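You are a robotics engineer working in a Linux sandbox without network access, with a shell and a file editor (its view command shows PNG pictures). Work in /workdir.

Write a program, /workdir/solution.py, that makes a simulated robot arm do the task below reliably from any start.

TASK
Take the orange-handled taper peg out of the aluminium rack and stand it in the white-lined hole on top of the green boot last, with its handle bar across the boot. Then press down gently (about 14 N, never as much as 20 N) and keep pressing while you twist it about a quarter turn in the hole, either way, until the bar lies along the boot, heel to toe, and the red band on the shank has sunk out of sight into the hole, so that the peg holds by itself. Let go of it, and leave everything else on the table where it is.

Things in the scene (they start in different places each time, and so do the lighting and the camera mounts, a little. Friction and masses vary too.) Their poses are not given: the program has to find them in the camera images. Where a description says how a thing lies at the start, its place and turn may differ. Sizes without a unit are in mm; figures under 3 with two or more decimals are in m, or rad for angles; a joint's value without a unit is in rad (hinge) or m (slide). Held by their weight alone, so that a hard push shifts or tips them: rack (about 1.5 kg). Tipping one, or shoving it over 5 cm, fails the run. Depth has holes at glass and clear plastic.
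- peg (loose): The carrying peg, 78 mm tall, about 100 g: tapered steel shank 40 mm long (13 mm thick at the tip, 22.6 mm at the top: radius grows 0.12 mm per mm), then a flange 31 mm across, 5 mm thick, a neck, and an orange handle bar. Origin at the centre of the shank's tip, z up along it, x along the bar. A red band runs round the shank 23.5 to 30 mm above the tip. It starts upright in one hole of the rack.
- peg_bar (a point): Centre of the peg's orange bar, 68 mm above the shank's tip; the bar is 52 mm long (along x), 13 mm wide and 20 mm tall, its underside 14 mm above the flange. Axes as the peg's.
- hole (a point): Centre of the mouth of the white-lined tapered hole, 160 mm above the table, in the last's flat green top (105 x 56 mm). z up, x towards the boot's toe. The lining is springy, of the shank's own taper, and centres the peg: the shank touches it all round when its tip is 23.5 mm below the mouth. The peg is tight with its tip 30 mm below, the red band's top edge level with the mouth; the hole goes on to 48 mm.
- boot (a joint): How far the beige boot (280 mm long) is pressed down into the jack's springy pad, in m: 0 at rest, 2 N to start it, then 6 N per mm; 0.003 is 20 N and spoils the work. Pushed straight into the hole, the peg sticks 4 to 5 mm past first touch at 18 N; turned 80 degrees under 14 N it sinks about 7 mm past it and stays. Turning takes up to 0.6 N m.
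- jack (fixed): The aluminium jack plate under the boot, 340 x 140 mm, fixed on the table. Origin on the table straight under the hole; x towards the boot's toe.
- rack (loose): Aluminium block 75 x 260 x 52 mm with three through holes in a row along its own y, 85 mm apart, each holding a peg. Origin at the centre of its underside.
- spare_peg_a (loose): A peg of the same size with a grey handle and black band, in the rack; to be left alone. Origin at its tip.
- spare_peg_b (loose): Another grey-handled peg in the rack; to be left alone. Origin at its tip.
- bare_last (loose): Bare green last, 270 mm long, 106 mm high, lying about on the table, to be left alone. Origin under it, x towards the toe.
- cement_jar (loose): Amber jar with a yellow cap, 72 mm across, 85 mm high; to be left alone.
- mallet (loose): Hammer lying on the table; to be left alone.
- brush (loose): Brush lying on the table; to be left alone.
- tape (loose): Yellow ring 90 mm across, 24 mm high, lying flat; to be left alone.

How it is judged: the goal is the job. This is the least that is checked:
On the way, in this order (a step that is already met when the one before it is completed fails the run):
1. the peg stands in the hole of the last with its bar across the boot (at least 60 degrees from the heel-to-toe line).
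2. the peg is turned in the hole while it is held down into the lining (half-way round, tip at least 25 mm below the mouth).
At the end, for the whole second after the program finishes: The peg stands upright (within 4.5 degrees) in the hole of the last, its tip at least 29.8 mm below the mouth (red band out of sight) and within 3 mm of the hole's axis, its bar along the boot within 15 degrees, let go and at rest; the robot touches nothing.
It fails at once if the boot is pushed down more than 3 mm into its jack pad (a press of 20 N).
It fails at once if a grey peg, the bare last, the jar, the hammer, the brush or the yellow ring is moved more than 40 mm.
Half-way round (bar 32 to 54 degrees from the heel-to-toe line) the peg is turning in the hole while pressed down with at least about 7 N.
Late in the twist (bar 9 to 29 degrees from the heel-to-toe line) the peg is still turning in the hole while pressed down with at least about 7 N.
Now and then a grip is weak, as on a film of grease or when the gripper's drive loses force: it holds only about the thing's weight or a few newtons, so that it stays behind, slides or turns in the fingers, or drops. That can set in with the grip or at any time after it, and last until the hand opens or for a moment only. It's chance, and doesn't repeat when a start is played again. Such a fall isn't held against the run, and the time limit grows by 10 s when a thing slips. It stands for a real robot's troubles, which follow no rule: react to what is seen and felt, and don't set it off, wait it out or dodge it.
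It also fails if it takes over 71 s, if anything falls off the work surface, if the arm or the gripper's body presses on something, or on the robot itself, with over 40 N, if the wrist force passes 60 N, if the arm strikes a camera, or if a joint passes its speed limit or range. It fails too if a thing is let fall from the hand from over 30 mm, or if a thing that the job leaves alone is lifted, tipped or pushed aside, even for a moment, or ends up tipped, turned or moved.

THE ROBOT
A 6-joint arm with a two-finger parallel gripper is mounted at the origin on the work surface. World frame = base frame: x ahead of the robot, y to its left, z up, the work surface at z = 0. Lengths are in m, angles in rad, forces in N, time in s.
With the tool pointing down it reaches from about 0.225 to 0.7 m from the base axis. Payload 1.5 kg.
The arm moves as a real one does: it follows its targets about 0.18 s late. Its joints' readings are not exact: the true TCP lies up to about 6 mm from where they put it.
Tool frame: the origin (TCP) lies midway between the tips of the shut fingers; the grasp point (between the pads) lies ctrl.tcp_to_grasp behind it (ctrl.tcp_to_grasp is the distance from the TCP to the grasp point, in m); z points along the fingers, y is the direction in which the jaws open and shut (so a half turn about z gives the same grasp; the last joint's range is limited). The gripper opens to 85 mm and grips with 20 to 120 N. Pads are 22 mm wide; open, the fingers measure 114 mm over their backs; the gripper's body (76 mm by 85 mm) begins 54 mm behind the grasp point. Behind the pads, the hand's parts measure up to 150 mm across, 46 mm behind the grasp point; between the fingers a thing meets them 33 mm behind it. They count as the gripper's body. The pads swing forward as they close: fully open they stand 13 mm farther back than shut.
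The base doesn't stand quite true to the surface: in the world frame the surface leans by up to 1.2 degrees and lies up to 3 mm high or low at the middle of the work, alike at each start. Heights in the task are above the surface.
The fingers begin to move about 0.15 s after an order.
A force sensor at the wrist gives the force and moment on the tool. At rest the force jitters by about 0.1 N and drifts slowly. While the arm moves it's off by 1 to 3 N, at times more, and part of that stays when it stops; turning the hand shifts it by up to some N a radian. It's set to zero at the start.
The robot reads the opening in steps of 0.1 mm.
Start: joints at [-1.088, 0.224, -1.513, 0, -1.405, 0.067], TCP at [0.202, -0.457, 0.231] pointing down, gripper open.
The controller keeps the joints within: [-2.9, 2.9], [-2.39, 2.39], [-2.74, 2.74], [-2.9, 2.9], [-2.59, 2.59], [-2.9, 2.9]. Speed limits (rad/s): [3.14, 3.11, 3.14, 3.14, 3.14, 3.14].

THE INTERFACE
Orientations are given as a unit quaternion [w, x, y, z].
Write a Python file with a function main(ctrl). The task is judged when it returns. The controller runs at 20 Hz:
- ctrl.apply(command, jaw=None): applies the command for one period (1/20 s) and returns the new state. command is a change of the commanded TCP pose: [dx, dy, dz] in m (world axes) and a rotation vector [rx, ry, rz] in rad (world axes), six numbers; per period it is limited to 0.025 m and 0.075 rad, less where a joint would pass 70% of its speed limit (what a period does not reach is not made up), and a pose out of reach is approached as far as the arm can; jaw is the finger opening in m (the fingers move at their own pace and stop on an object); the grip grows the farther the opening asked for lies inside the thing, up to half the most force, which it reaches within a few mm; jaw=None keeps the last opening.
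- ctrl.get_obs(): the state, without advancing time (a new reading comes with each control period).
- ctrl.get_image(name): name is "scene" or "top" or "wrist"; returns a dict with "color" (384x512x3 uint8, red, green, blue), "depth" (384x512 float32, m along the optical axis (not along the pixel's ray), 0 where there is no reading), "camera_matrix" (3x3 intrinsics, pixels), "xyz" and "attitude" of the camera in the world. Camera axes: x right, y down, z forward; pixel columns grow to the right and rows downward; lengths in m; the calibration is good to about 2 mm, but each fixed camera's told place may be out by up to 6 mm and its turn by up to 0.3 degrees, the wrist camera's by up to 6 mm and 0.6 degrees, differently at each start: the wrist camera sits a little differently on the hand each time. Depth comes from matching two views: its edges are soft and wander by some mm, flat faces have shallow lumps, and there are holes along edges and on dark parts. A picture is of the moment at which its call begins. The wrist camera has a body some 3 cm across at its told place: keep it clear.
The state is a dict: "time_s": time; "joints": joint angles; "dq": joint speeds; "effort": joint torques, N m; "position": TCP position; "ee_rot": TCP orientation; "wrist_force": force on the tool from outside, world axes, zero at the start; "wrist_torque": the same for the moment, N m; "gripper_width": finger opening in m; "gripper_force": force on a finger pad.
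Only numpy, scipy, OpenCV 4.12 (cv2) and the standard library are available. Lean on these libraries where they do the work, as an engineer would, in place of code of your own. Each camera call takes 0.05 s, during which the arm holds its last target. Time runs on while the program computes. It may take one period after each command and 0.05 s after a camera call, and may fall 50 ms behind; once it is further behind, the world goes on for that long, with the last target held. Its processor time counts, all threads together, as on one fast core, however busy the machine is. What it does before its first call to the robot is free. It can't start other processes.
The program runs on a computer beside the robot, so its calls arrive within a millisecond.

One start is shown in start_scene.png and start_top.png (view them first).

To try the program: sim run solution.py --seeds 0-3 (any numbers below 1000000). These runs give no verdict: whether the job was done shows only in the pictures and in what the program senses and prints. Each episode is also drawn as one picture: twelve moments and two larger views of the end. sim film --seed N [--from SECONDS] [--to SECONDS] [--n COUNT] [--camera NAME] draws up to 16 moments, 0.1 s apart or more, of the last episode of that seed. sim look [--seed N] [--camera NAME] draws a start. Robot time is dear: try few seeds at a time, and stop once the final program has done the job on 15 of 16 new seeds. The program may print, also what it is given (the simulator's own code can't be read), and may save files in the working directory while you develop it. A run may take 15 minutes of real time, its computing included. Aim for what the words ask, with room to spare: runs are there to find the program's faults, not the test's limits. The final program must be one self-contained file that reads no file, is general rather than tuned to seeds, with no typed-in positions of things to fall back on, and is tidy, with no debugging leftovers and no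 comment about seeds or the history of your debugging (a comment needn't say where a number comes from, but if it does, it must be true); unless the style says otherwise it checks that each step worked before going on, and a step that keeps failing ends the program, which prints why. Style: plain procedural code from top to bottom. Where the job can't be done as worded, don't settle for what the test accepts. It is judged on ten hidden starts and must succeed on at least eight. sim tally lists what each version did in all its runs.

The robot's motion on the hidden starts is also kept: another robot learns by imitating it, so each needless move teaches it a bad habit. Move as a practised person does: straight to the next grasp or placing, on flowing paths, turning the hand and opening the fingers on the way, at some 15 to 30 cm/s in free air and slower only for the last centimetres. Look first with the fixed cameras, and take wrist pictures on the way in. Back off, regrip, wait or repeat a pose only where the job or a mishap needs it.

View /workdir/start_scene.png

View /workdir/start_top.png

```bash
cd /workdir; ls -la; sim --help; sim run --help; sim film --help; sim look --help; nproc; python3 -c "import matplotlib; print(1)"
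```

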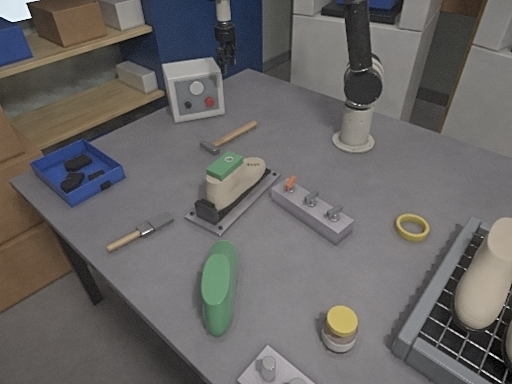

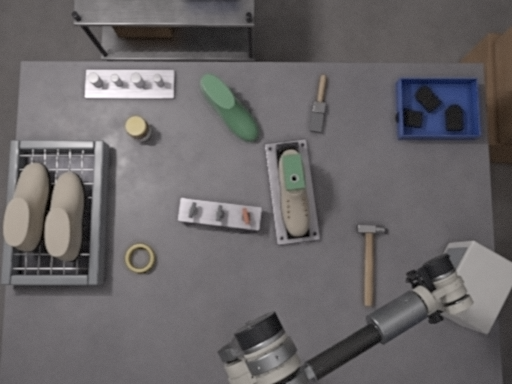

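```text
total 524
drwxr-xr-x  3 agent agent   4096 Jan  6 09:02 .
drwxr-xr-x 23 root  root    4096 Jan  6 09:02 ..
drwxr-xr-x  2 agent agent   4096 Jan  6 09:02 pics
-rw-r--r--  1 agent agent 278379 Jan  1  1970 start_scene.png
-rw-r--r--  1 agent agent 244947 Jan  1  1970 start_top.png
usage: sim [-h] {run,look,film,tally} ...

positional arguments:
  {run,look,film,tally}

options:
  -h, --help            show this help message and exit
usage: sim run [-h] [--seeds SEEDS] [--film] program

positional arguments:
  program

options:
  -h, --help     show this help message and exit
  --seeds SEEDS
  --film
usage: sim film [-h] [--seed SEED] [--from START] [--to STOP] [--n N]
                [--camera CAMERA]

options:
  -h, --help       show this help message and exit
  --seed SEED
  --from START
  --to STOP
  --n N
  --camera CAMERA
usage: sim look [-h] [--seed SEED] [--camera CAMERA]

options:
  -h, --help       show this help message and exit
  --seed SEED
  --camera CAMERA
4
Traceback (most recent call last):
  File "<string>", line 1, in <module>
    import matplotlib; print(1)
    ^^^^^^^^^^^^^^^^^
ModuleNotFoundError: No module named 'matplotlib'
```

```bash
cd /workdir; mkdir -p d; cat > grab.py <<'E'
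import numpy as np, pickle, time
def main(ctrl):
    o=ctrl.get_obs(); print(o, ctrl.tcp_to_grasp, [a for a in dir(ctrl) if not a.startswith('_')])
    d={n:ctrl.get_image(n) for n in ('top','scene','wrist')}
    d['obs']=o
    for n in ('top','scene','wrist'): print(n,d[n]['xyz'],d[n]['attitude'],d[n]['camera_matrix'])
    pickle.dump(d,open('d/g_%d.pkl'%(time.time()*1000),'wb'))
E
sim run grab.py --seeds 0-5; ls d pics
```

```text
seed 0: ran (1.45 s)
  peaks (forces smoothed over 0.04 s; joint_speed as a share of its limit): {'wrist_N': 0.01, 'joint_speed': 0.0}
  printed:
    {'time_s': 0.0, 'joints': array([-1.08839696e+00,  2.24369243e-01, -1.51386672e+00,  1.15839344e-04,
           -1.40459201e+00,  6.65969409e-02]), 'dq': array([ 0.00061917, -0.0003683 , -0.00131454, -0.00070808, -0.0009757 ,
           -0.00018561]), 'effort': array([ -0.02844718, -25.52221514,  12.61383682,  -0.65913181,
            -0.05656082,   0.02643292]), 'position': array([ 0.20184665, -0.45715626,  0.2307131 ]), 'ee_rot': array([-3.51833516e-04,  8.37826348e-01, -5.45936466e-01, -5.10858089e-04]), 'wrist_force': array([0., 0., 0.]), 'wrist_torque': array([-8.55757320e-05, -1.20407789e-03,  7.28359237e-04]), 'gripper_force': 0.0, 'gripper_width': 0.08540999999999999} 0.0187 ['IKError', 'apply', 'get_image', 'get_obs', 'tcp_to_grasp']
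    top [ 0.26605252 -0.02454447  1.69150922] [ 0.05797881 -0.70210984  0.70681037 -0.06402594] [[512.79182551   0.         264.96541184]
     [  0.         512.79182551 187.60510888]
     [  0.           0.           1.        ]]
    scene [1.13109636 0.51693635 0.80444589] [-0.16970208  0.37372227  0.82790446 -0.38223956] [[367.79905062   0.         257.12704309]
     [  0.         367.79905062 185.22205983]
     [  0.           0.           1.        ]]
    wrist [ 0.25677986 -0.52049402  0.37282552] [-0.03273983 -0.20357829  0.96592893  0.15641385] [[374.52240827   0.         256.52331404]
     [  0.         374.52240827 193.38830355]
     [  0.           0.           1.        ]]
seed 1: ran (1.45 s)
  peaks (forces smoothed over 0.04 s; joint_speed as a share of its limit): {'wrist_N': 0.01, 'joint_speed': 0.0}
  printed:
    {'time_s': 0.0, 'joints': array([-1.08839550e+00,  2.24370579e-01, -1.51386875e+00,  1.14387618e-04,
           -1.40459159e+00,  6.66007985e-02]), 'dq': array([-0.00039123,  0.00034396, -0.00109904, -0.00016079,  0.00183592,
            0.00108928]), 'effort': array([-1.41527457e-02, -2.56086535e+01,  1.26464617e+01, -6.49342565e-01,
            1.62804531e-02,  6.14503852e-02]), 'position': array([ 0.20184661, -0.45715558,  0.23071164]), 'ee_rot': array([-3.51931061e-04,  8.37825758e-01, -5.45937370e-01, -5.12499399e-04]), 'wrist_force': array([0., 0., 0.]), 'wrist_torque': array([0.01395595, 0.00930343, 0.00525875]), 'gripper_force': 0.0, 'gripper_width': 0.08540999999999999} 0.0187 ['IKError', 'apply', 'get_image', 'get_obs', 'tcp_to_grasp']
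    top [ 0.24831164 -0.01381852  1.71229269] [ 0.06186661 -0.69729797  0.71120239 -0.06433671] [[512.79182551   0.         264.96541184]
     [  0.         512.79182551 187.60510888]
     [  0.           0.           1.        ]]
    scene [1.1343195  0.49524191 0.76626313] [-0.17697613  0.38562434  0.81989172 -0.38438377] [[367.79905062   0.         257.12704309]
     [  0.         367.79905062 185.22205983]
     [  0.           0.           1.        ]]
    wrist [ 0.25678257 -0.52049376  0.37283401] [-0.03273983 -0.20357829  0.96592893  0.15641385] [[374.52240827   0.         256.52331404]
     [  0.         374.52240827 193.38830355]
     [  0.           0.           1.        ]]
seed 2: ran (1.45 s)
  peaks (forces smoothed over 0.04 s; joint_speed as a share of its limit): {'wrist_N': 0.01, 'joint_speed': 0.0}
  printed:
    {'time_s': 0.0, 'joints': array([-1.08839354e+00,  2.24370629e-01, -1.51386782e+00,  1.15703339e-04,
           -1.40459318e+00,  6.66019686e-02]), 'dq': array([-0.00057343, -0.00056829,  0.0010778 ,  0.0004272 ,  0.00112794,
           -0.00125997]), 'effort': array([ -0.02821038, -25.66675836,  12.61126079,  -0.6604459 ,
            -0.05057958,  -0.04741668]), 'position': array([ 0.20184779, -0.45715487,  0.23071195]), 'ee_rot': array([-3.52666967e-04,  8.37825915e-01, -5.45937129e-01, -5.12487466e-04]), 'wrist_force': array([0., 0., 0.]), 'wrist_torque': array([-0.00021424,  0.00202749,  0.00152892]), 'gripper_force': 0.0, 'gripper_width': 0.08540999999999999} 0.0187 ['IKError', 'apply', 'get_image', 'get_obs', 'tcp_to_grasp']
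    top [0.25968141 0.00317573 1.71760561] [-0.05299453  0.71012863 -0.69841261  0.07161518] [[512.79182551   0.         264.96541184]
     [  0.         512.79182551 187.60510888]
     [  0.           0.           1.        ]]
    scene [1.15056346 0.52298956 0.79038802] [-0.16250969  0.38062318  0.82130093 -0.39265935] [[367.79905062   0.         257.12704309]
     [  0.         367.79905062 185.22205983]
     [  0.           0.           1.        ]]
    wrist [ 0.25677633 -0.52048431  0.37284691] [-0.03273983 -0.20357829  0.96592893  0.15641385] [[374.52240827   0.         256.52331404]
     [  0.         374.52240827 193.38830355]
     [  0.           0.           1.        ]]
seed 3: ran (1.45 s)
  peaks (forces smoothed over 0.04 s; joint_speed as a share of its limit): {'wrist_N': 0.01, 'joint_speed': 0.0}
  printed:
    {'time_s': 0.0, 'joints': array([-1.08839495e+00,  2.24370367e-01, -1.51386927e+00,  1.15537597e-04,
           -1.40458963e+00,  6.66000301e-02]), 'dq': array([-8.14058526e-04,  8.16428175e-04,  3.08558484e-04,  7.18047045e-04,
           -4.60363282e-05, -9.16851162e-04]), 'effort': array([-8.33810948e-02, -2.57643803e+01,  1.25964105e+01, -5.86493001e-01,
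           -1.94738362e-02, -9.38704695e-03]), 'position': array([ 0.20184736, -0.45715566,  0.23071148]), 'ee_rot': array([-3.52020672e-04,  8.37826066e-01, -5.45936899e-01, -5.11499529e-04]), 'wrist_force': array([0., 0., 0.]), 'wrist_torque': array([-0.01098674,  0.00172083,  0.00837547]), 'gripper_force': 0.0, 'gripper_width': 0.08540999999999999} 0.0187 ['IKError', 'apply', 'get_image', 'get_obs', 'tcp_to_grasp']
    top [ 0.27269939 -0.01361486  1.71878529] [-0.05337274  0.71326584 -0.69666861  0.05528141] [[512.79182551   0.         264.96541184]
     [  0.         512.79182551 187.60510888]
     [  0.           0.           1.        ]]
    scene [1.1497724  0.50755856 0.7917673 ] [-0.16714032  0.38049937  0.82295411 -0.38733819] [[367.79905062   0.         257.12704309]
     [  0.         367.79905062 185.22205983]
     [  0.           0.           1.        ]]
    wrist [ 0.25677852 -0.52049119  0.37283068] [-0.03273983 -0.20357829  0.96592893  0.15641385] [[374.52240827   0.         256.52331404]
     [  0.         374.52240827 193.38830355]
     [  0.           0.           1.        ]]
seed 4: ran (1.45 s)
  peaks (forces smoothed over 0.04 s; joint_speed as a share of its limit): {'wrist_N': 0.01, 'joint_speed': 0.0}
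  printed:
    {'time_s': 0.0, 'joints': array([-1.08839516e+00,  2.24370641e-01, -1.51386823e+00,  1.16707035e-04,
           -1.40459129e+00,  6.65999306e-02]), 'dq': array([-0.00027116,  0.00043239, -0.00026694, -0.00075217, -0.00043177,
            0.00016195]), 'effort': array([ -0.03970614, -25.7179032 ,  12.59611522,  -0.63430553,
            -0.10953038,  -0.03600562]), 'position': array([ 0.20184752, -0.45715542,  0.23071173]), 'ee_rot': array([-3.52740767e-04,  8.37825984e-01, -5.45937024e-01, -5.11604724e-04]), 'wrist_force': array([0., 0., 0.]), 'wrist_torque': array([ 0.00194896, -0.00364521,  0.01705779]), 'gripper_force': 0.0, 'gripper_width': 0.08540999999999999} 0.0187 ['IKError', 'apply', 'get_image', 'get_obs', 'tcp_to_grasp']
    top [ 0.24932906 -0.02689618  1.71578918] [-0.06445555  0.70838661 -0.70008563  0.06256204] [[512.79182551   0.         264.96541184]
     [  0.         512.79182551 187.60510888]
     [  0.           0.           1.        ]]
    scene [1.14734896 0.53263803 0.79119651] [-0.17484895  0.38650854  0.81564562 -0.39339701] [[367.79905062   0.         257.12704309]
     [  0.         367.79905062 185.22205983]
     [  0.           0.           1.        ]]
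    wrist [ 0.25678593 -0.52049679  0.37283395] [-0.03273983 -0.20357829  0.96592893  0.15641385] [[374.52240827   0.         256.52331404]
     [  0.         374.52240827 193.38830355]
     [  0.           0.           1.        ]]
seed 5: ran (1.45 s)
  peaks (forces smoothed over 0.04 s; joint_speed as a share of its limit): {'wrist_N': 0.01, 'joint_speed': 0.0}
  printed:
    {'time_s': 0.0, 'joints': array([-1.08839484e+00,  2.24369094e-01, -1.51386861e+00,  1.13313489e-04,
           -1.40459101e+00,  6.65980981e-02]), 'dq': array([ 0.00028555,  0.00162842, -0.00056368, -0.00140407,  0.00069292,
           -0.00020858]), 'effort': array([ -0.03318596, -25.83871612,  12.53009136,  -0.60392362,
            -0.12722229,   0.03075458]), 'position': array([ 0.20184676, -0.45715585,  0.23071249]), 'ee_rot': array([-3.50928504e-04,  8.37826725e-01, -5.45935889e-01, -5.11792664e-04]), 'wrist_force': array([0., 0., 0.]), 'wrist_torque': array([-0.01641626, -0.00577378, -0.00140054]), 'gripper_force': 0.0, 'gripper_width': 0.08540999999999999} 0.0187 ['IKError', 'apply', 'get_image', 'get_obs', 'tcp_to_grasp']
    top [ 0.25836512 -0.00204086  1.70338012] [ 0.05303516 -0.69933039  0.70967701 -0.06695389] [[512.79182551   0.         264.96541184]
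     [  0.         512.79182551 187.60510888]
     [  0.           0.           1.        ]]
    scene [1.13758569 0.50462852 0.7904814 ] [-0.17214977  0.36212615  0.83024484 -0.38719841] [[367.79905062   0.         257.12704309]
     [  0.         367.79905062 185.22205983]
     [  0.           0.           1.        ]]
    wrist [ 0.25677429 -0.52048421  0.37284125] [-0.03273983 -0.20357829  0.96592893  0.15641385] [[374.52240827   0.         256.52331404]
     [  0.         374.52240827 193.38830355]
     [  0.           0.           1.        ]]
6 run
d:
g_1799226302645.pkl
g_1799226303414.pkl
g_1799226303865.pkl
g_1799226303977.pkl
g_1799226309227.pkl
g_1799226309758.pkl

pics:
```

```bash
cd /workdir; cat > v.py <<'E'
import pickle,glob,cv2,numpy as np
from scipy.spatial.transform import Rotation as R
D=[pickle.load(open(f,'rb')) for f in sorted(glob.glob('d/g_*.pkl'))]
for n in ('top','scene'):
    im=np.vstack([np.hstack([d[n]['color'] for d in D[i:i+3]]) for i in (0,3)])
    cv2.imwrite(n+'.png',im[...,::-1])
d=D[0]
def Rm(q): return R.from_quat([*q[1:],q[0]])
Rt=Rm(d['obs']['ee_rot']); print(Rt.as_matrix())
print(Rt.inv().apply(d['wrist']['xyz']-d['obs']['position']), (Rt.inv()*Rm(d['wrist']['attitude'])).as_matrix())
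cv2.imwrite('w.png',np.hstack([d['wrist']['color'][...,::-1],cv2.applyColorMap(np.clip(d['wrist']['depth']*500,0,255).astype('u1'),cv2.COLORMAP_TURBO)]))
E
python3 v.py
```

View /workdir/top.png

View /workdir/scene.png

View /workdir/w.png

```text
[[ 4.03904777e-01 -9.14800911e-01 -4.73682578e-04]
 [-9.14800188e-01 -4.03905053e-01  1.15051892e-03]
 [-1.24381854e-03 -3.13751763e-05 -9.99999226e-01]]
[ 0.07994289 -0.02467405 -0.14223373] [[-4.13511792e-04 -9.49317381e-01 -3.14318850e-01]
 [ 9.99999832e-01 -2.65142291e-04 -5.14787890e-04]
 [ 4.05357871e-04 -3.14319011e-01  9.49317331e-01]]
```

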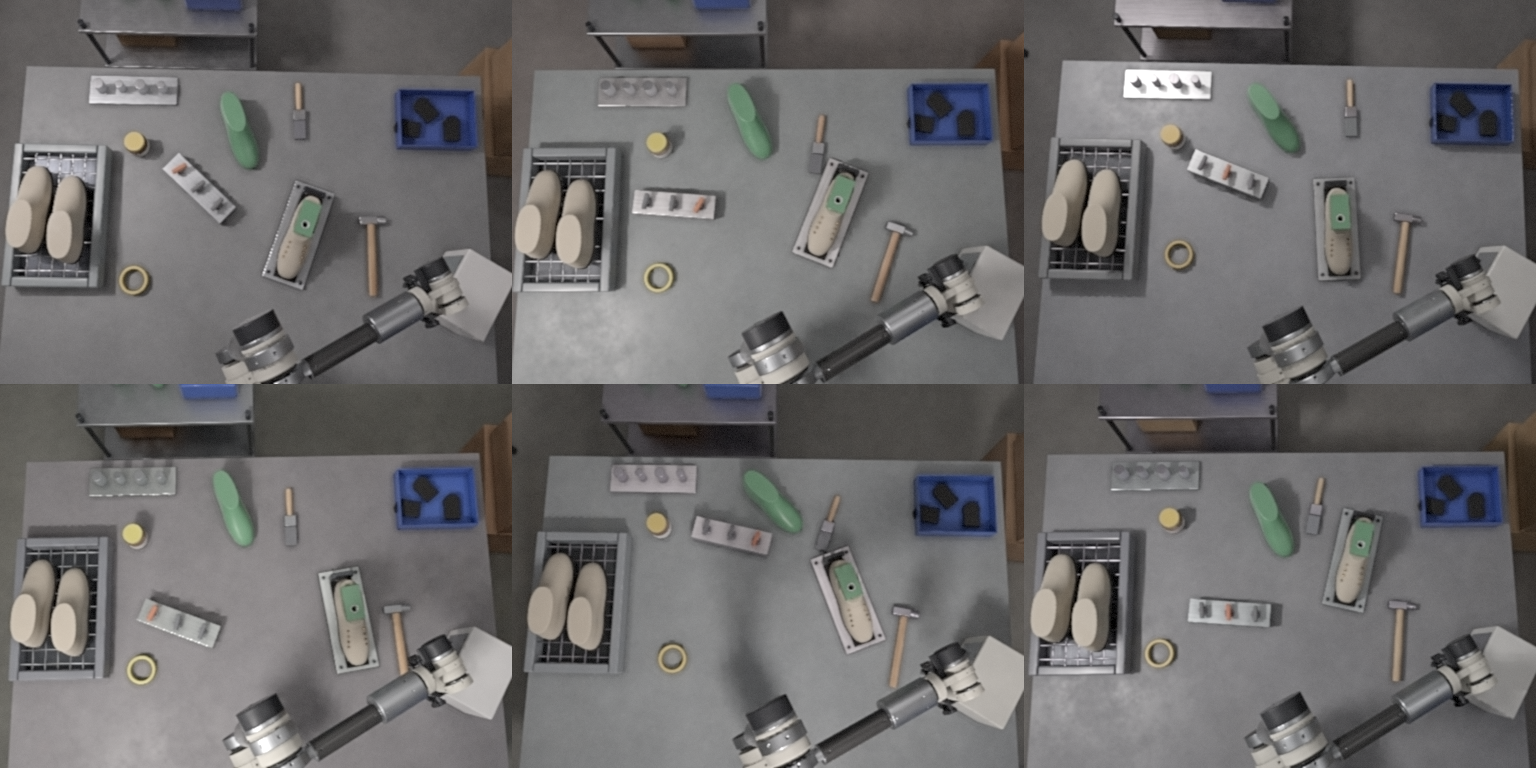

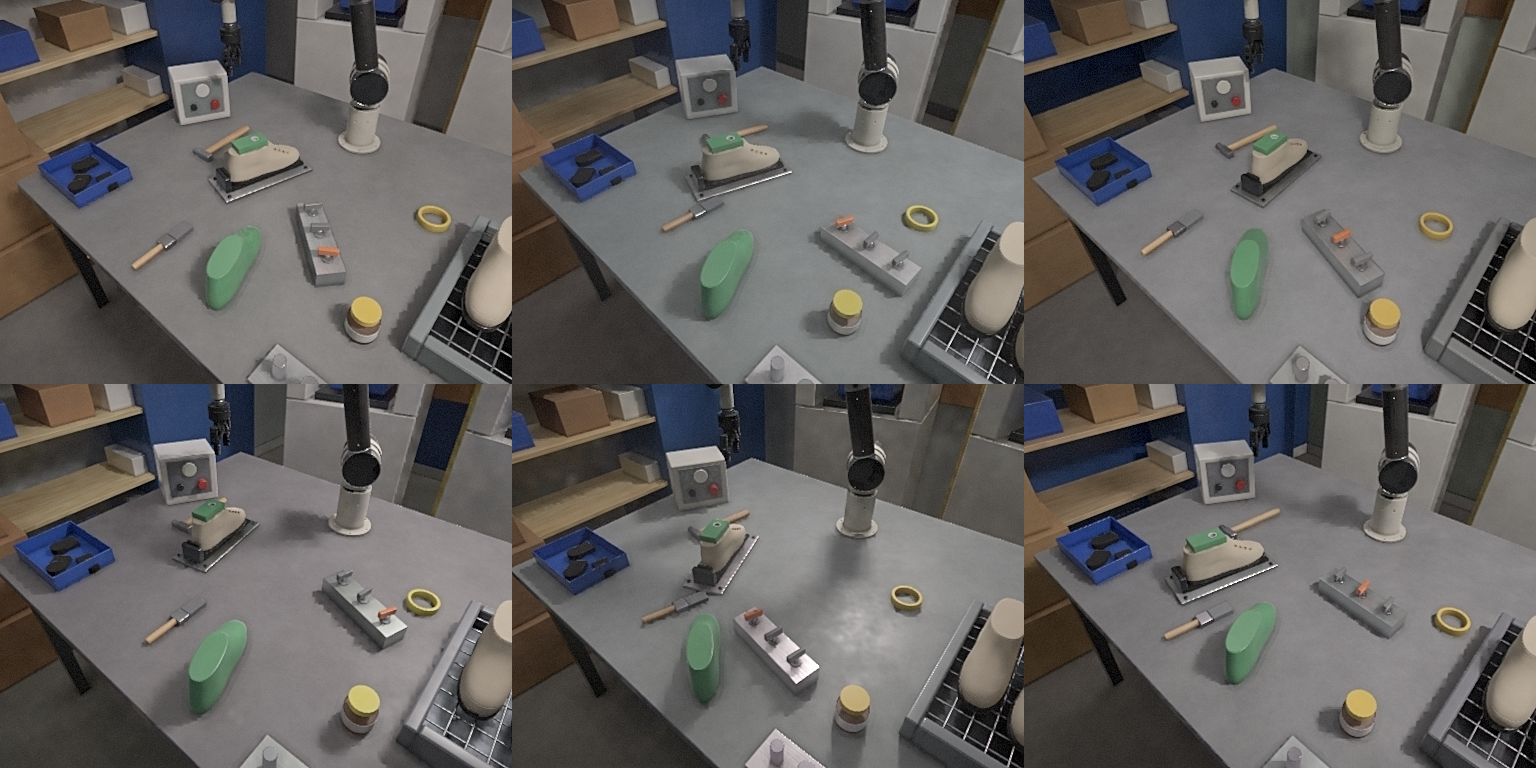

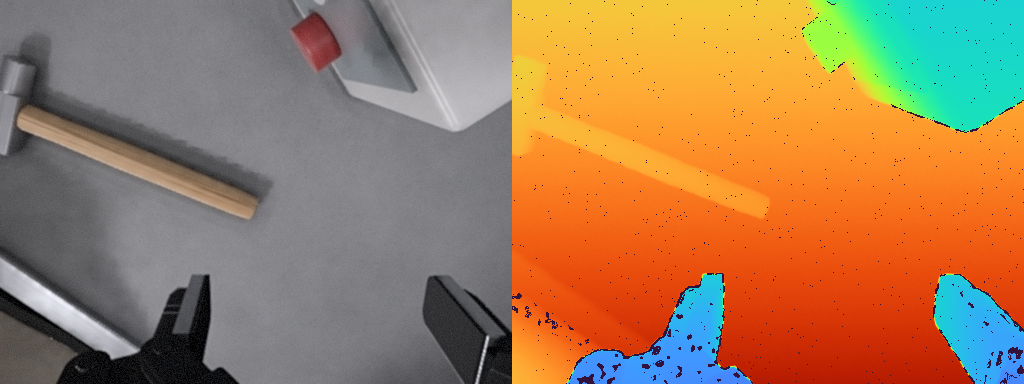

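```bash
cd /workdir; cat > u.py <<'E'
import pickle,glob,cv2,numpy as np
from scipy.spatial.transform import Rotation as R
np.set_printoptions(precision=4,suppress=True,linewidth=170)
def Rm(q): return R.from_quat([*q[1:],q[0]])
def cloud(im):
    K=im['camera_matrix'];v,u=np.mgrid[:384,:512];z=im['depth']
    P=np.dstack([(u-K[0,2])/K[0,0]*z,(v-K[1,2])/K[1,1]*z,z])
    return P@Rm(im['attitude']).as_matrix().T+im['xyz']
E
cat > v.py <<'E'
from u import *
D=[pickle.load(open(f,'rb')) for f in sorted(glob.glob('d/g_*.pkl'))]
tiles=[]
for d in D:
  row=[]
  for n in ('top','scene'):
    im=d[n];P=cloud(im);h=cv2.cvtColor(im['color'],cv2.COLOR_RGB2HSV)
    ws=(im['depth']>0)&(np.hypot(P[...,0],P[...,1])<.75)&(P[...,0]>.15)
    m=ws&(abs(P[...,2])<.02)
    for t in (.01,.005,.004):
        c=np.linalg.lstsq(np.c_[P[m][:,:2],np.ones(m.sum())],P[m][:,2],rcond=None)[0]
        H=P[...,2]-P[...,:2]@c[:2]-c[2]; m=ws&(abs(H)<t)
    print(n,'plane',c,H[m].std())
    for name,mk in (('or',(h[...,0]<16)&(h[...,1]>120)&(h[...,2]>90)&(H>.03)&(H<.12)),('gr',(h[...,0]>50)&(h[...,0]<85)&(h[...,1]>50)&(H>.14))):
        k,l,s,ce=cv2.connectedComponentsWithStats((mk&ws).astype('u1'))
        i=1+np.argmax(s[1:,4]);q=l==i
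        print('  ',name,sorted(s[1:,4])[::-1][:3],np.median(P[q],0),np.percentile(H[q],[10,50,90]),np.median(h[q],0))
        u,v=ce[i].astype(int)
        row.append(cv2.resize(im['color'][v-24:v+24,u-24:u+24,::-1],None,fx=4,fy=4,interpolation=0))
        row.append(cv2.resize(cv2.applyColorMap(np.clip(H*1400,0,255).astype('u1'),cv2.COLORMAP_TURBO)[v-24:v+24,u-24:u+24],None,fx=4,fy=4,interpolation=0))
  tiles.append(np.hstack(row))
cv2.imwrite('a.png',np.vstack(tiles))
cv2.imwrite('b.png',np.vstack([np.hstack([cv2.resize(d['wrist']['color'][240:,130:,::-1],None,fx=2,fy=2) for d in D[i:i+2]]) for i in (0,2,4)]))
E
python3 v.py
```

View /workdir/a.png

View /workdir/b.png

```text
top plane [ 0.0145 -0.0072  0.0019] 0.0021855692077568625
Traceback (most recent call last):
  File "/workdir/v.py", line 16, in <module>
    i=1+np.argmax(s[1:,4]);q=l==i
        ~~~~~~~~~^^^^^^^^^
ValueError: attempt to get argmax of an empty sequence
```

```text
The path /workdir/a.png does not exist. Please provide a valid path.
```

```text
The path /workdir/b.png does not exist. Please provide a valid path.
```

```bash
cd /workdir; sed -i 's/(h\[...,0\]<16)&(h\[...,1\]>120)&(h\[...,2\]>90)&(H>.03)&(H<.12)/(h[...,0]<13)\&(h[...,1]>90)\&(h[...,2]>90)\&(H>.03)\&(H<.13)/; s/(H>.14)/(H>.125)/' v.py; python3 v.py
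```

View /workdir/a.png

View /workdir/b.png

```text
top plane [ 0.0145 -0.0072  0.0019] 0.0021855692077568625
   or [np.int32(6)] [0.606  0.2392 0.088 ] [0.0755 0.0791 0.0847] [  9.   92.5 142.5]
   gr [np.int32(247), np.int32(56), np.int32(1)] [ 0.4629 -0.1716  0.1694] [0.1549 0.1596 0.1643] [ 67.  59. 134.]
scene plane [ 0.0126 -0.0022 -0.0113] 0.0016665035601514634
   or [np.int32(152), np.int32(59)] [0.6022 0.2456 0.0811] [0.0732 0.0855 0.0904] [ 10.  122.  173.5]
   gr [np.int32(359)] [ 0.448  -0.1516  0.1523] [0.1485 0.1577 0.16  ] [ 64.  68. 139.]
top plane [ 0.0114 -0.0057 -0.0042] 0.0021850228635435947
   or [np.int32(9)] [0.4932 0.2069 0.0861] [0.0773 0.0858 0.0955] [  9.  91. 165.]
   gr [np.int32(220), np.int32(46), np.int32(1)] [ 0.533  -0.2385  0.1635] [0.1555 0.1602 0.1644] [ 66.  57. 137.]
scene plane [ 0.0067 -0.0037  0.0017] 0.001656889466731465
   or [np.int32(78), np.int32(25)] [0.4881 0.2079 0.0899] [0.0797 0.0856 0.0894] [ 10. 106. 174.]
   gr [np.int32(392), np.int32(1)] [ 0.5163 -0.2197  0.1649] [0.1487 0.1589 0.1617] [ 67.  67. 129.]
top plane [ 0.0117 -0.0105 -0.0019] 0.00218312346290912
   or [np.int32(6)] [0.5727 0.188  0.0681] [0.0611 0.0653 0.0734] [  8.   93.5 119.5]
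   gr [np.int32(238), np.int32(57), np.int32(1)] [ 0.4632 -0.1701  0.1672] [0.1569 0.162  0.1668] [ 66.  59. 127.]
scene plane [ 0.0125 -0.0093 -0.0065] 0.0016512104827220804
   or [np.int32(136), np.int32(69)] [0.5748 0.1949 0.0827] [0.0687 0.0839 0.0896] [ 10.  123.5 169. ]
   gr [np.int32(384)] [ 0.4596 -0.1538  0.159 ] [0.1494 0.1583 0.1606] [ 64.  72. 127.]
top plane [ 0.0091 -0.0025 -0.0032] 0.0022098614927632963
   or [np.int32(18)] [0.4153 0.3385 0.0867] [0.0812 0.0869 0.0923] [  9.   93.  196.5]
   gr [np.int32(81), np.int32(8), np.int32(1)] [ 0.4487 -0.281   0.1602] [0.1541 0.1585 0.1625] [ 64.  51. 140.]
scene plane [ 0.012  -0.0038 -0.0087] 0.0016172017806987023
   or [np.int32(81), np.int32(51)] [0.4328 0.3306 0.0819] [0.0807 0.0866 0.0899] [  9. 108. 148.]
   gr [np.int32(343)] [ 0.4526 -0.2835  0.1562] [0.1472 0.1585 0.1619] [ 66.  73. 113.]
top plane [ 0.008  -0.007  -0.0002] 0.002193174899007377
   or [np.int32(19)] [0.6528 0.0522 0.0825] [0.0671 0.0779 0.0842] [  7.  94. 132.]
   gr [np.int32(151), np.int32(2), np.int32(1)] [ 0.5241 -0.2325  0.1641] [0.154  0.1585 0.1633] [ 65.  53. 126.]
scene plane [ 0.0092 -0.006   0.0016] 0.0016773800016245722
   or [np.int32(94), np.int32(39)] [0.6632 0.0576 0.0942] [0.0804 0.087  0.0907] [  7.  108.  114.5]
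   gr [np.int32(293)] [ 0.5282 -0.2249  0.1663] [0.1514 0.1586 0.1606] [ 64.  59. 123.]
top plane [ 0.0126 -0.0063 -0.0073] 0.002173255873846237
   or [np.int32(11)] [0.4068 0.1558 0.0749] [0.0718 0.0781 0.0796] [  7.  95. 153.]
   gr [np.int32(330), np.int32(1)] [ 0.6357 -0.2639  0.1622] [0.1545 0.1598 0.165 ] [ 67.  59. 129.]
scene plane [ 0.0089 -0.0091 -0.0003] 0.0016487102453400409
   or [np.int32(66), np.int32(47)] [0.4135 0.1581 0.0869] [0.0599 0.085  0.0894] [  8. 116. 188.]
   gr [np.int32(458), np.int32(1)] [ 0.6424 -0.246   0.1668] [0.1485 0.159  0.1615] [ 65.  68. 137.]
```

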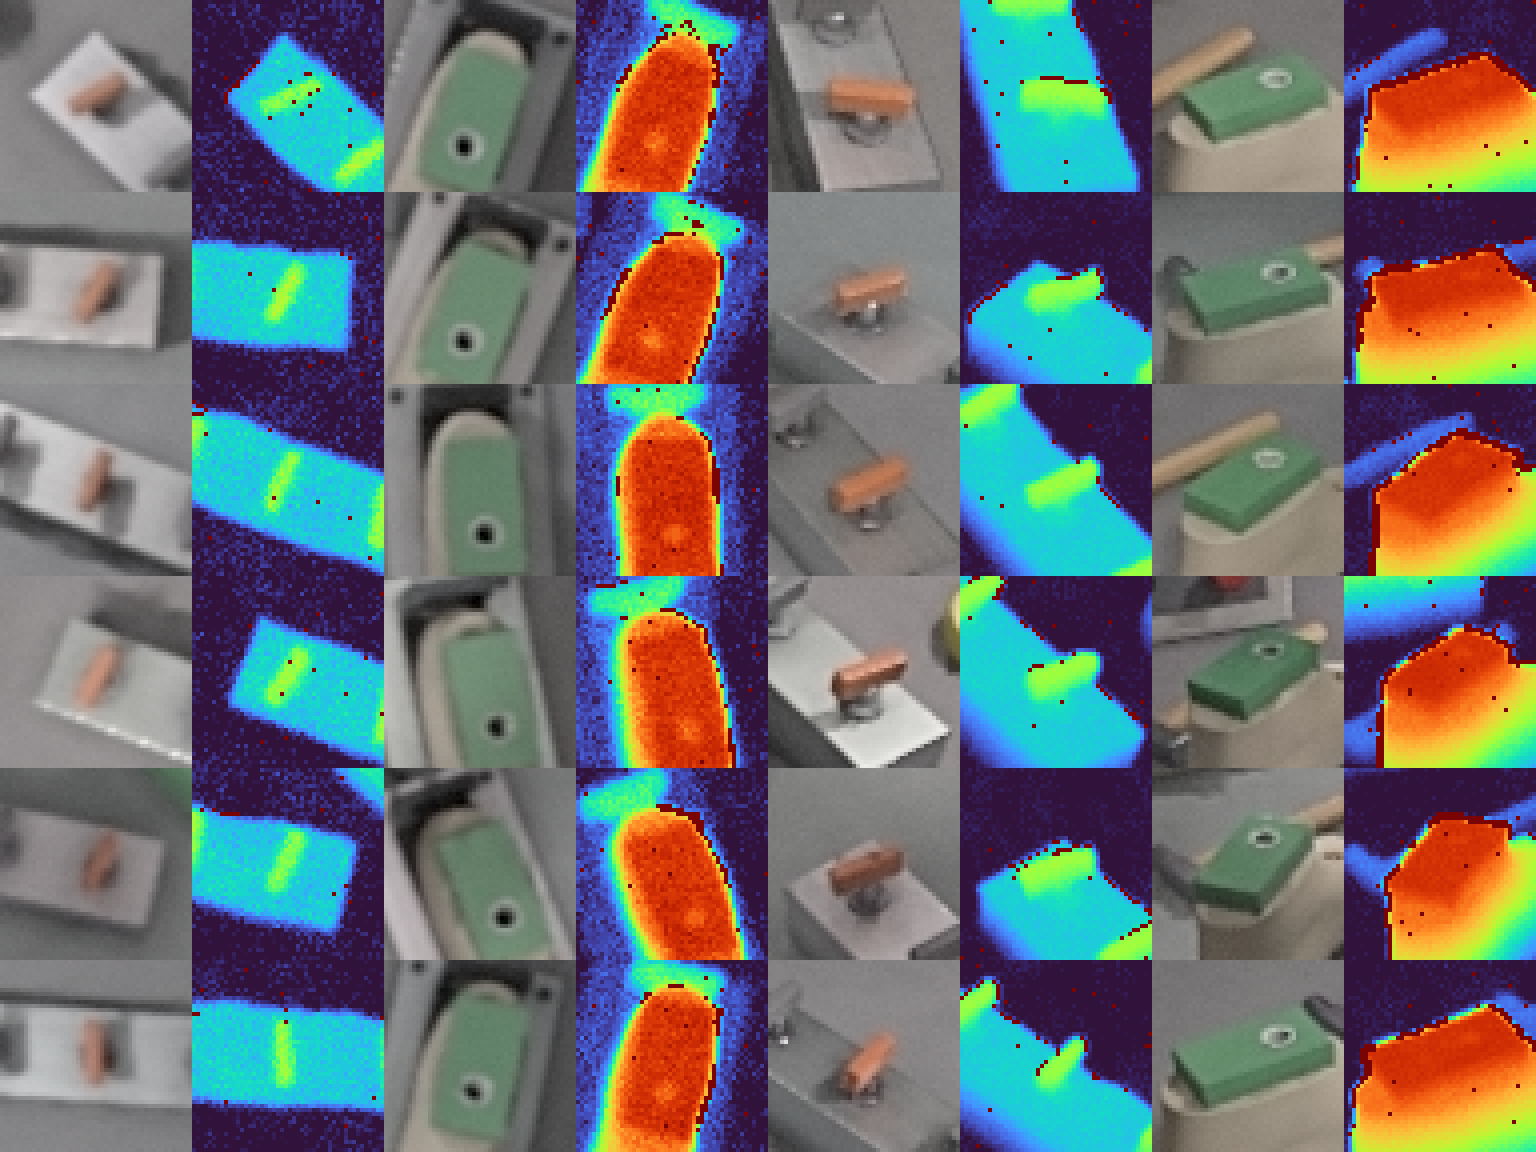

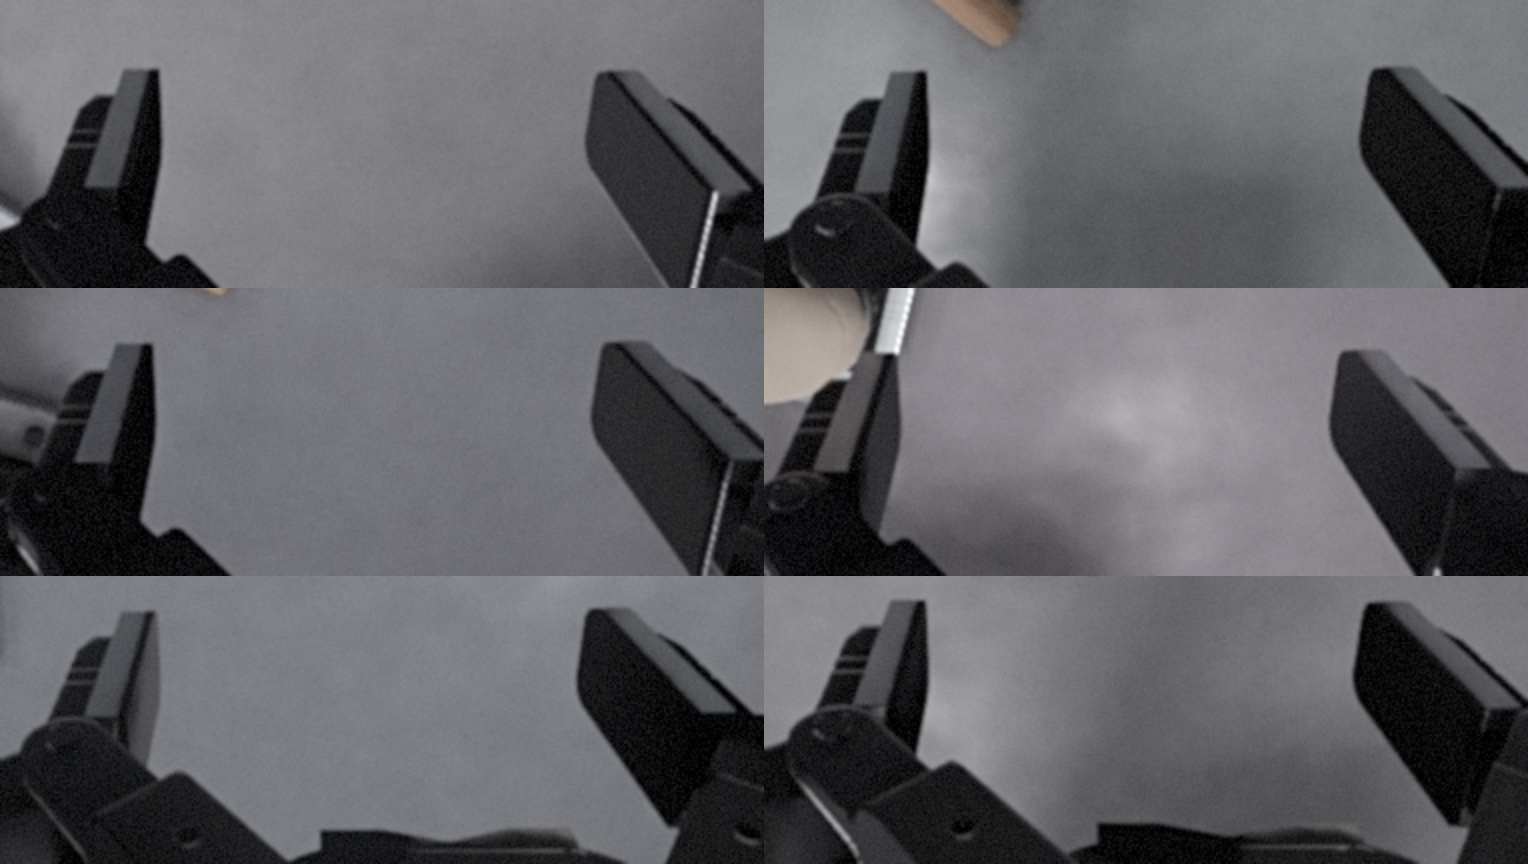

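```bash
cd /workdir; cat > v.py <<'E'
from u import *
D=[pickle.load(open(f,'rb')) for f in sorted(glob.glob('d/g_*.pkl'))]
rows=[]
for d in D:
    im=d['wrist'];P=(cloud(im)-d['obs']['position'])@Rm(d['obs']['ee_rot']).as_matrix()*1000
    m=(im['depth']>0)&(P[...,2]<10)&(P[...,2]>-52)&(P[...,0]<30)&(abs(P[...,1])<62)
    Q=P[m];t=[]
    for a,b,oa,ob,w in ((1,0,65,30,130),(1,2,65,55,130)):
        c=np.zeros((60*5,w*5,3),'u1')
        for g in range(-60,61,10):
            cv2.line(c,((g+oa)*5,0),((g+oa)*5,999),(60,60,0));cv2.line(c,(0,(g+ob)*5),(999,(g+ob)*5),(60,60,0) if g else (0,0,200))
        c[np.clip((Q[:,b]+ob)*5,0,299).astype(int),((Q[:,a]+oa)*5).astype(int)]=255
        t.append(c)
    rows.append(np.hstack(t))
cv2.imwrite('a.png',np.vstack(rows[:4]))
t=[]
for d in D[:4]:
  im=d['wrist']
  t.append(np.hstack([cv2.resize(x[255:335,u:u+64],None,fx=4,fy=4,interpolation=0) for u in (165,410) for x in (im['color'][...,::-1],cv2.applyColorMap(np.clip((im['depth']-.1)*3500,0,255).astype('u1'),cv2.COLORMAP_TURBO))]))
cv2.imwrite('b.png',np.vstack(t))
E
python3 v.py
```

View /workdir/a.png

View /workdir/b.png

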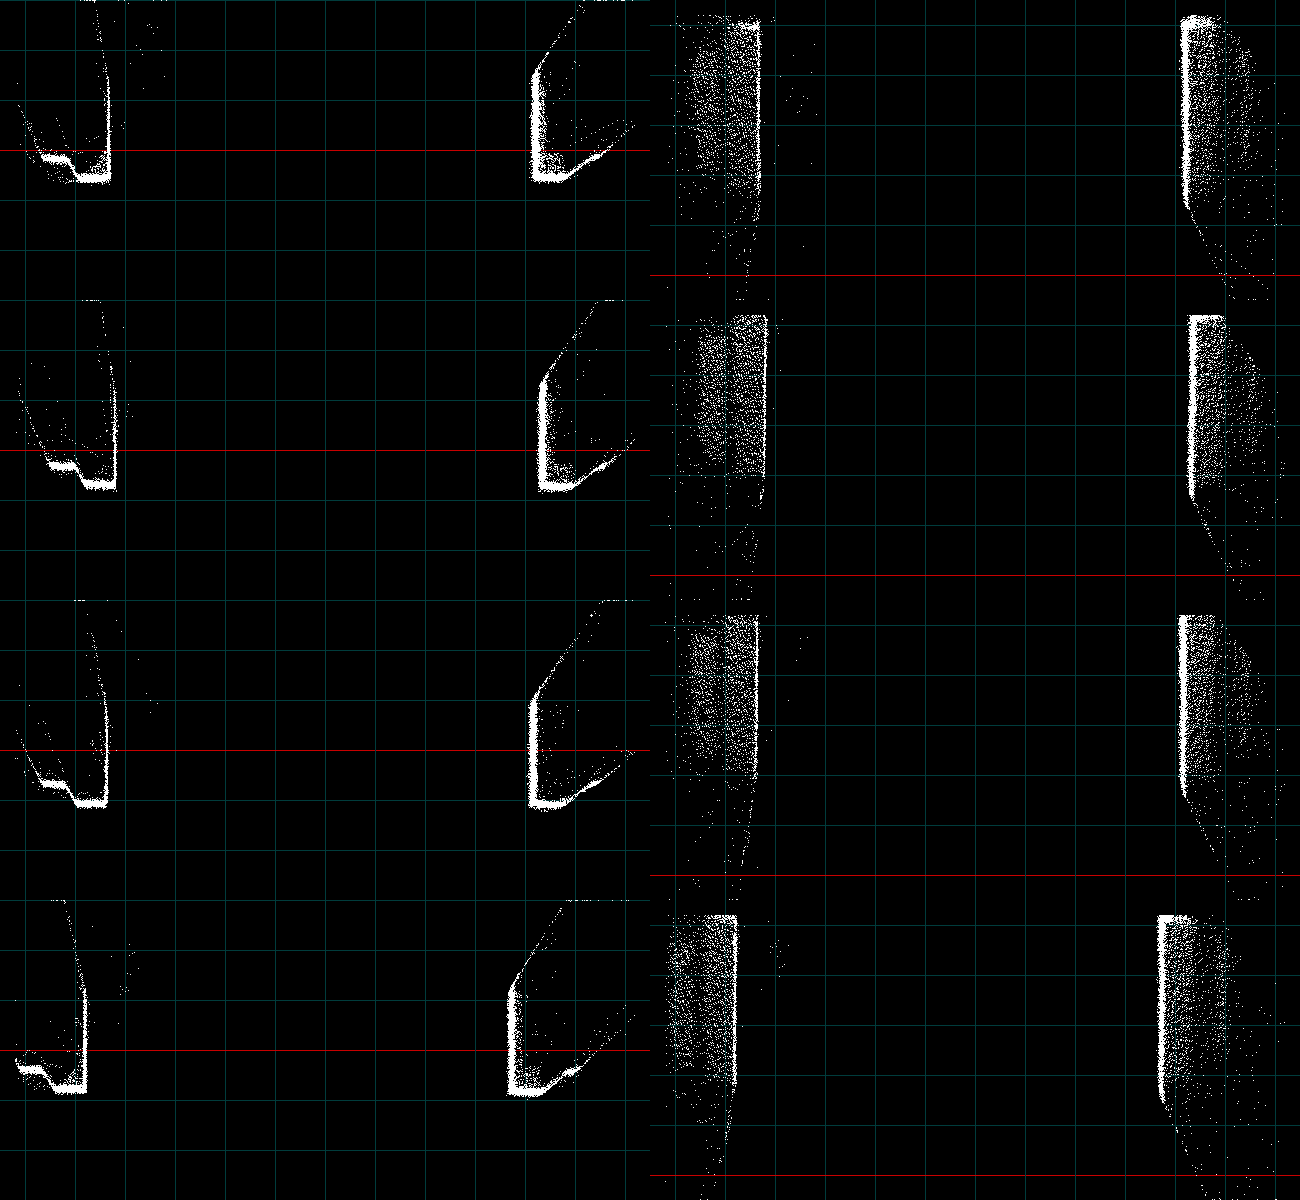

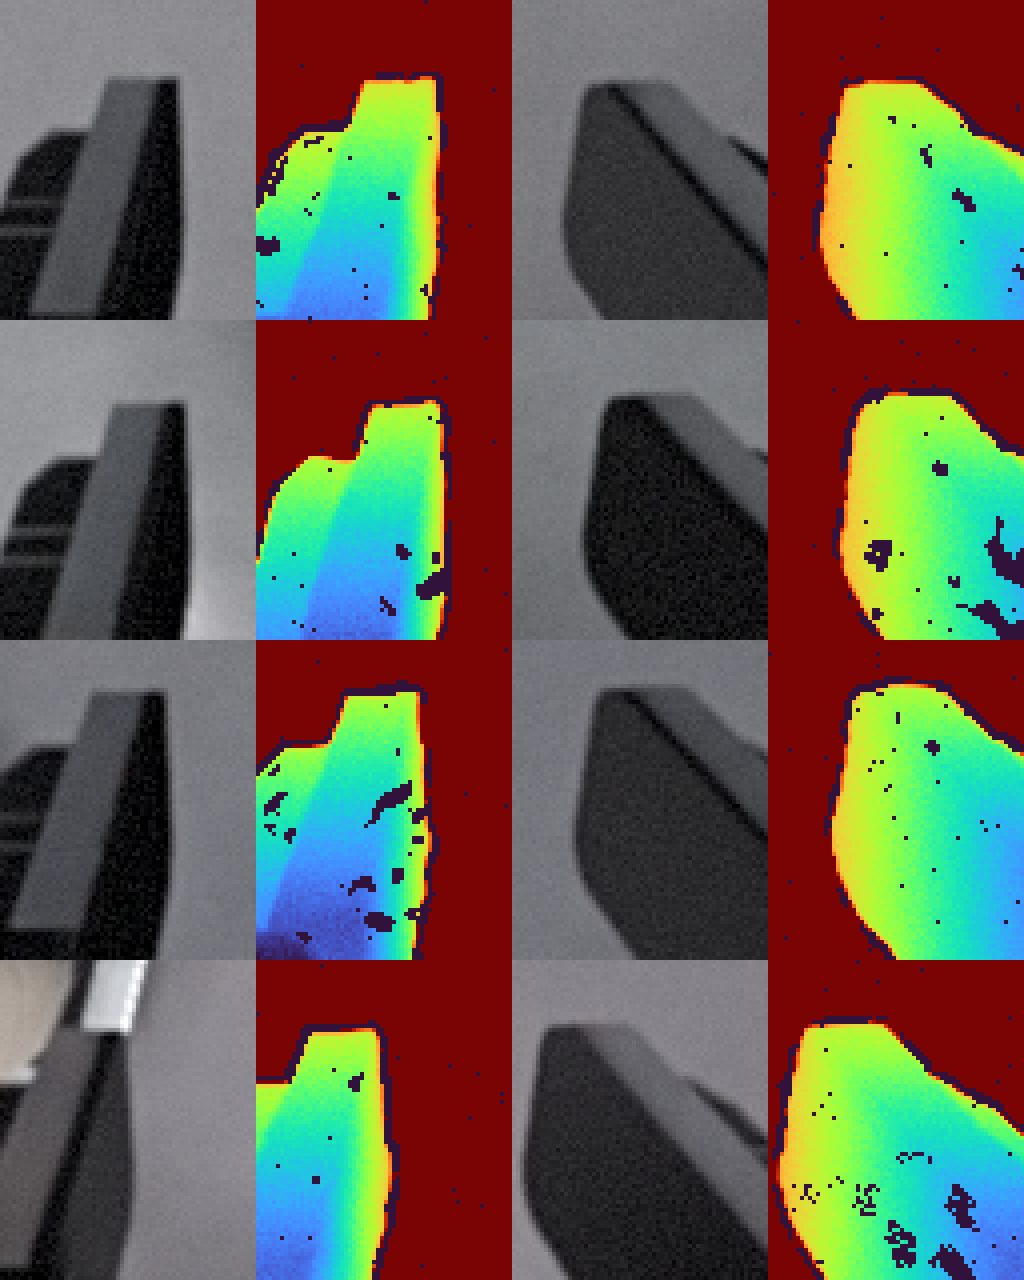

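```bash
cd /workdir; cat > ex.py <<'E'
import numpy as np, pickle, time, cv2
from scipy.spatial.transform import Rotation as R
from scipy.interpolate import CubicSpline
def Rm(q): return R.from_quat([*q[1:],q[0]])
def cloud(im):
    K=im['camera_matrix'];v,u=np.mgrid[:384,:512];z=im['depth']
    P=np.dstack([(u-K[0,2])/K[0,0]*z,(v-K[1,2])/K[1,1]*z,z])
    return P@Rm(im['attitude']).as_matrix().T+im['xyz']
def big(m):
    k,l,s,ce=cv2.connectedComponentsWithStats(m.astype('u1'));return l==1+np.argmax(s[1:,4])
def axis(p):
    w,v=np.linalg.eigh(np.cov(p[:,:2].T));a=v[:,1]*np.sign(v[0,1]);return np.arctan2(a[1],a[0])
def down(y): return R.from_euler('z',y)*R.from_euler('x',np.pi)
def main(ctrl):
    o=ctrl.get_obs();log=[];ims=[];S=dict(p=o['position'].copy(),r=Rm(o['ee_rot']))
    def pic(n='wrist',tag=''):
        o=ctrl.get_obs();im=ctrl.get_image(n);im['obs']=o;im['tag']=tag;ims.append(im);return im
    def step(p,r,jaw=None):
        o=ctrl.apply(np.r_[p-S['p'],(r*S['r'].inv()).as_rotvec()],jaw);S['p']=p;S['r']=r;o['cmd']=p;log.append(o);return o
    def go(p,y,T,jaw=None,pics=()):
        p0=S['p'];r0=S['r'];d=(down(y)*r0.inv()).as_rotvec();n=int(T*20)
        for i in range(1,n+1):
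            s=i/n;s=s*s*(3-2*s);step(p0+(p-p0)*s,R.from_rotvec(d*s)*r0,jaw)
            if i in pics: pic(tag='mov')
    def wait(T,jaw=None):
        for i in range(int(T*20)): step(S['p'],S['r'],jaw)
    w=pic();P=(cloud(w)-o['position'])@S['r'].as_matrix()
    Q=P[(w['depth']>0)&(P[...,2]<-.02)&(P[...,2]>-.04)&(P[...,0]<.03)&(abs(P[...,1])<.062)]
    fx=np.percentile(Q[:,0],85);I=Q[(Q[:,0]<fx-.007)&(Q[:,0]>fx-.018)]
    off=np.array([.011-fx,-(np.median(I[I[:,1]>0,1])+np.median(I[I[:,1]<0,1]))/2,0]);print(off)
    def wc(im): return cloud(im)+Rm(im['obs']['ee_rot']).apply(off)
    t=pic('top');P=cloud(t);h=cv2.cvtColor(t['color'],cv2.COLOR_RGB2HSV);ws=(t['depth']>0)&(np.hypot(P[...,0],P[...,1])<.75)&(P[...,0]>.25)
    b=P[big(ws&(h[...,0]<13)&(h[...,1]>60)&(P[...,2]>.06)&(P[...,2]<.11))];by=axis(b);b=b.mean(0)
    g=P[big(ws&(h[...,0]>50)&(h[...,0]<85)&(h[...,1]>35)&(P[...,2]>.14))];gy=axis(g);g=g.mean(0)-.02*np.array([np.cos(gy),np.sin(gy),0])
    print(b,by,g,gy)
    go(np.r_[b[:2],.24],by,3,.04,pics=(15,25,35,45));go(np.r_[b[:2],.13],by,1,pics=(10,15));wait(.6)
    im=pic(tag='overbar');P=wc(im);h=cv2.cvtColor(im['color'],cv2.COLOR_RGB2HSV)
    q=P[cv2.erode(big((h[...,0]<15)&(h[...,1]>80)).astype('u1'),np.ones((3,3)))&(im['depth']>0)>0];top=np.percentile(q[:,2],75);q=q[abs(q[:,2]-top)<.003]
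    rc=cv2.minAreaRect((q[:,:2]*1000).astype('f4'));print(rc,top);by=axis(q);c=np.array(rc[0])/1000
    go(np.r_[c,top-.026],by,1.2);wait(.5);pic(tag='open');wait(1,0.0);pic(tag='shut')
    go(np.r_[c,.27],by,1.5);wait(.6);pic(tag='lifted')
    y=gy+np.pi/2*(1 if by>gy else -1)
    go(np.r_[g[:2],.27],y,2.5,pics=(35,42,48));wait(1);pic(tag='overhole')
    go(np.r_[g[:2],.27],gy,2.5);wait(1);pic(tag='overhole2')
    go(np.r_[g[:2],.27],y,2.5);wait(1)
    go(np.r_[g[:2],.27],2*gy-y,2.5);go(np.r_[g[:2],.27],gy,2.5);wait(1);pic('top');pic('scene')
    pickle.dump(dict(log=log,ims=ims,off=off),open('d/e_%d.pkl'%(time.time()*1000),'wb'))
E
sed -i 's/go(np.r_\[g\[:2\],.27\],2\*gy-y,2.5);/go(np.r_[g[:2],.27],gy,1.5);wait(1);go(np.r_[g[:2],.27],2*gy-y,1.7);wait(1);/' ex.py
sim run ex.py --seeds 0-1; ls d pics
```

```text
seed 0: ran (30.9 s, 0.05 s of it while the program computed)
  peaks (forces smoothed over 0.04 s; joint_speed as a share of its limit): {'wrist_N': 7.21, 'joint_speed': 0.46}
  printed:
    [ 0.00388129 -0.00061987  0.        ]
    [0.49369093 0.20896812 0.08000464] -0.4707978433157077 [ 0.49637635 -0.2235378   0.16190168] -0.38306081859139884
    ((490.8385314941406, 210.0403594970703), (11.690467834472656, 50.69621658325195), 63.21140670776367) 0.0956503752094887
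seed 1: ran (30.91 s, 0.06 s of it while the program computed)
  peaks (forces smoothed over 0.04 s; joint_speed as a share of its limit): {'wrist_N': 7.65, 'joint_speed': 0.46}
  printed:
    [0.00298886 0.00538214 0.        ]
    [0.416851   0.33921684 0.08185606] -0.4088916938788148 [ 0.41196094 -0.28780138  0.15968033] 0.14976523710757575
    ((424.353271484375, 331.77044677734375), (9.496800422668457, 46.17792510986328), 61.79080581665039) 0.09389099629950426
seed 0 drawn, picture: /workdir/pics/film_8_0.png
seed 1 drawn, picture: /workdir/pics/film_8_1.png
2 run
d:
e_1799226503958.pkl
e_1799226505145.pkl
g_1799226302645.pkl
g_1799226303414.pkl
g_1799226303865.pkl
g_1799226303977.pkl
g_1799226309227.pkl
g_1799226309758.pkl

pics:
film_8_0.png
film_8_1.png
```

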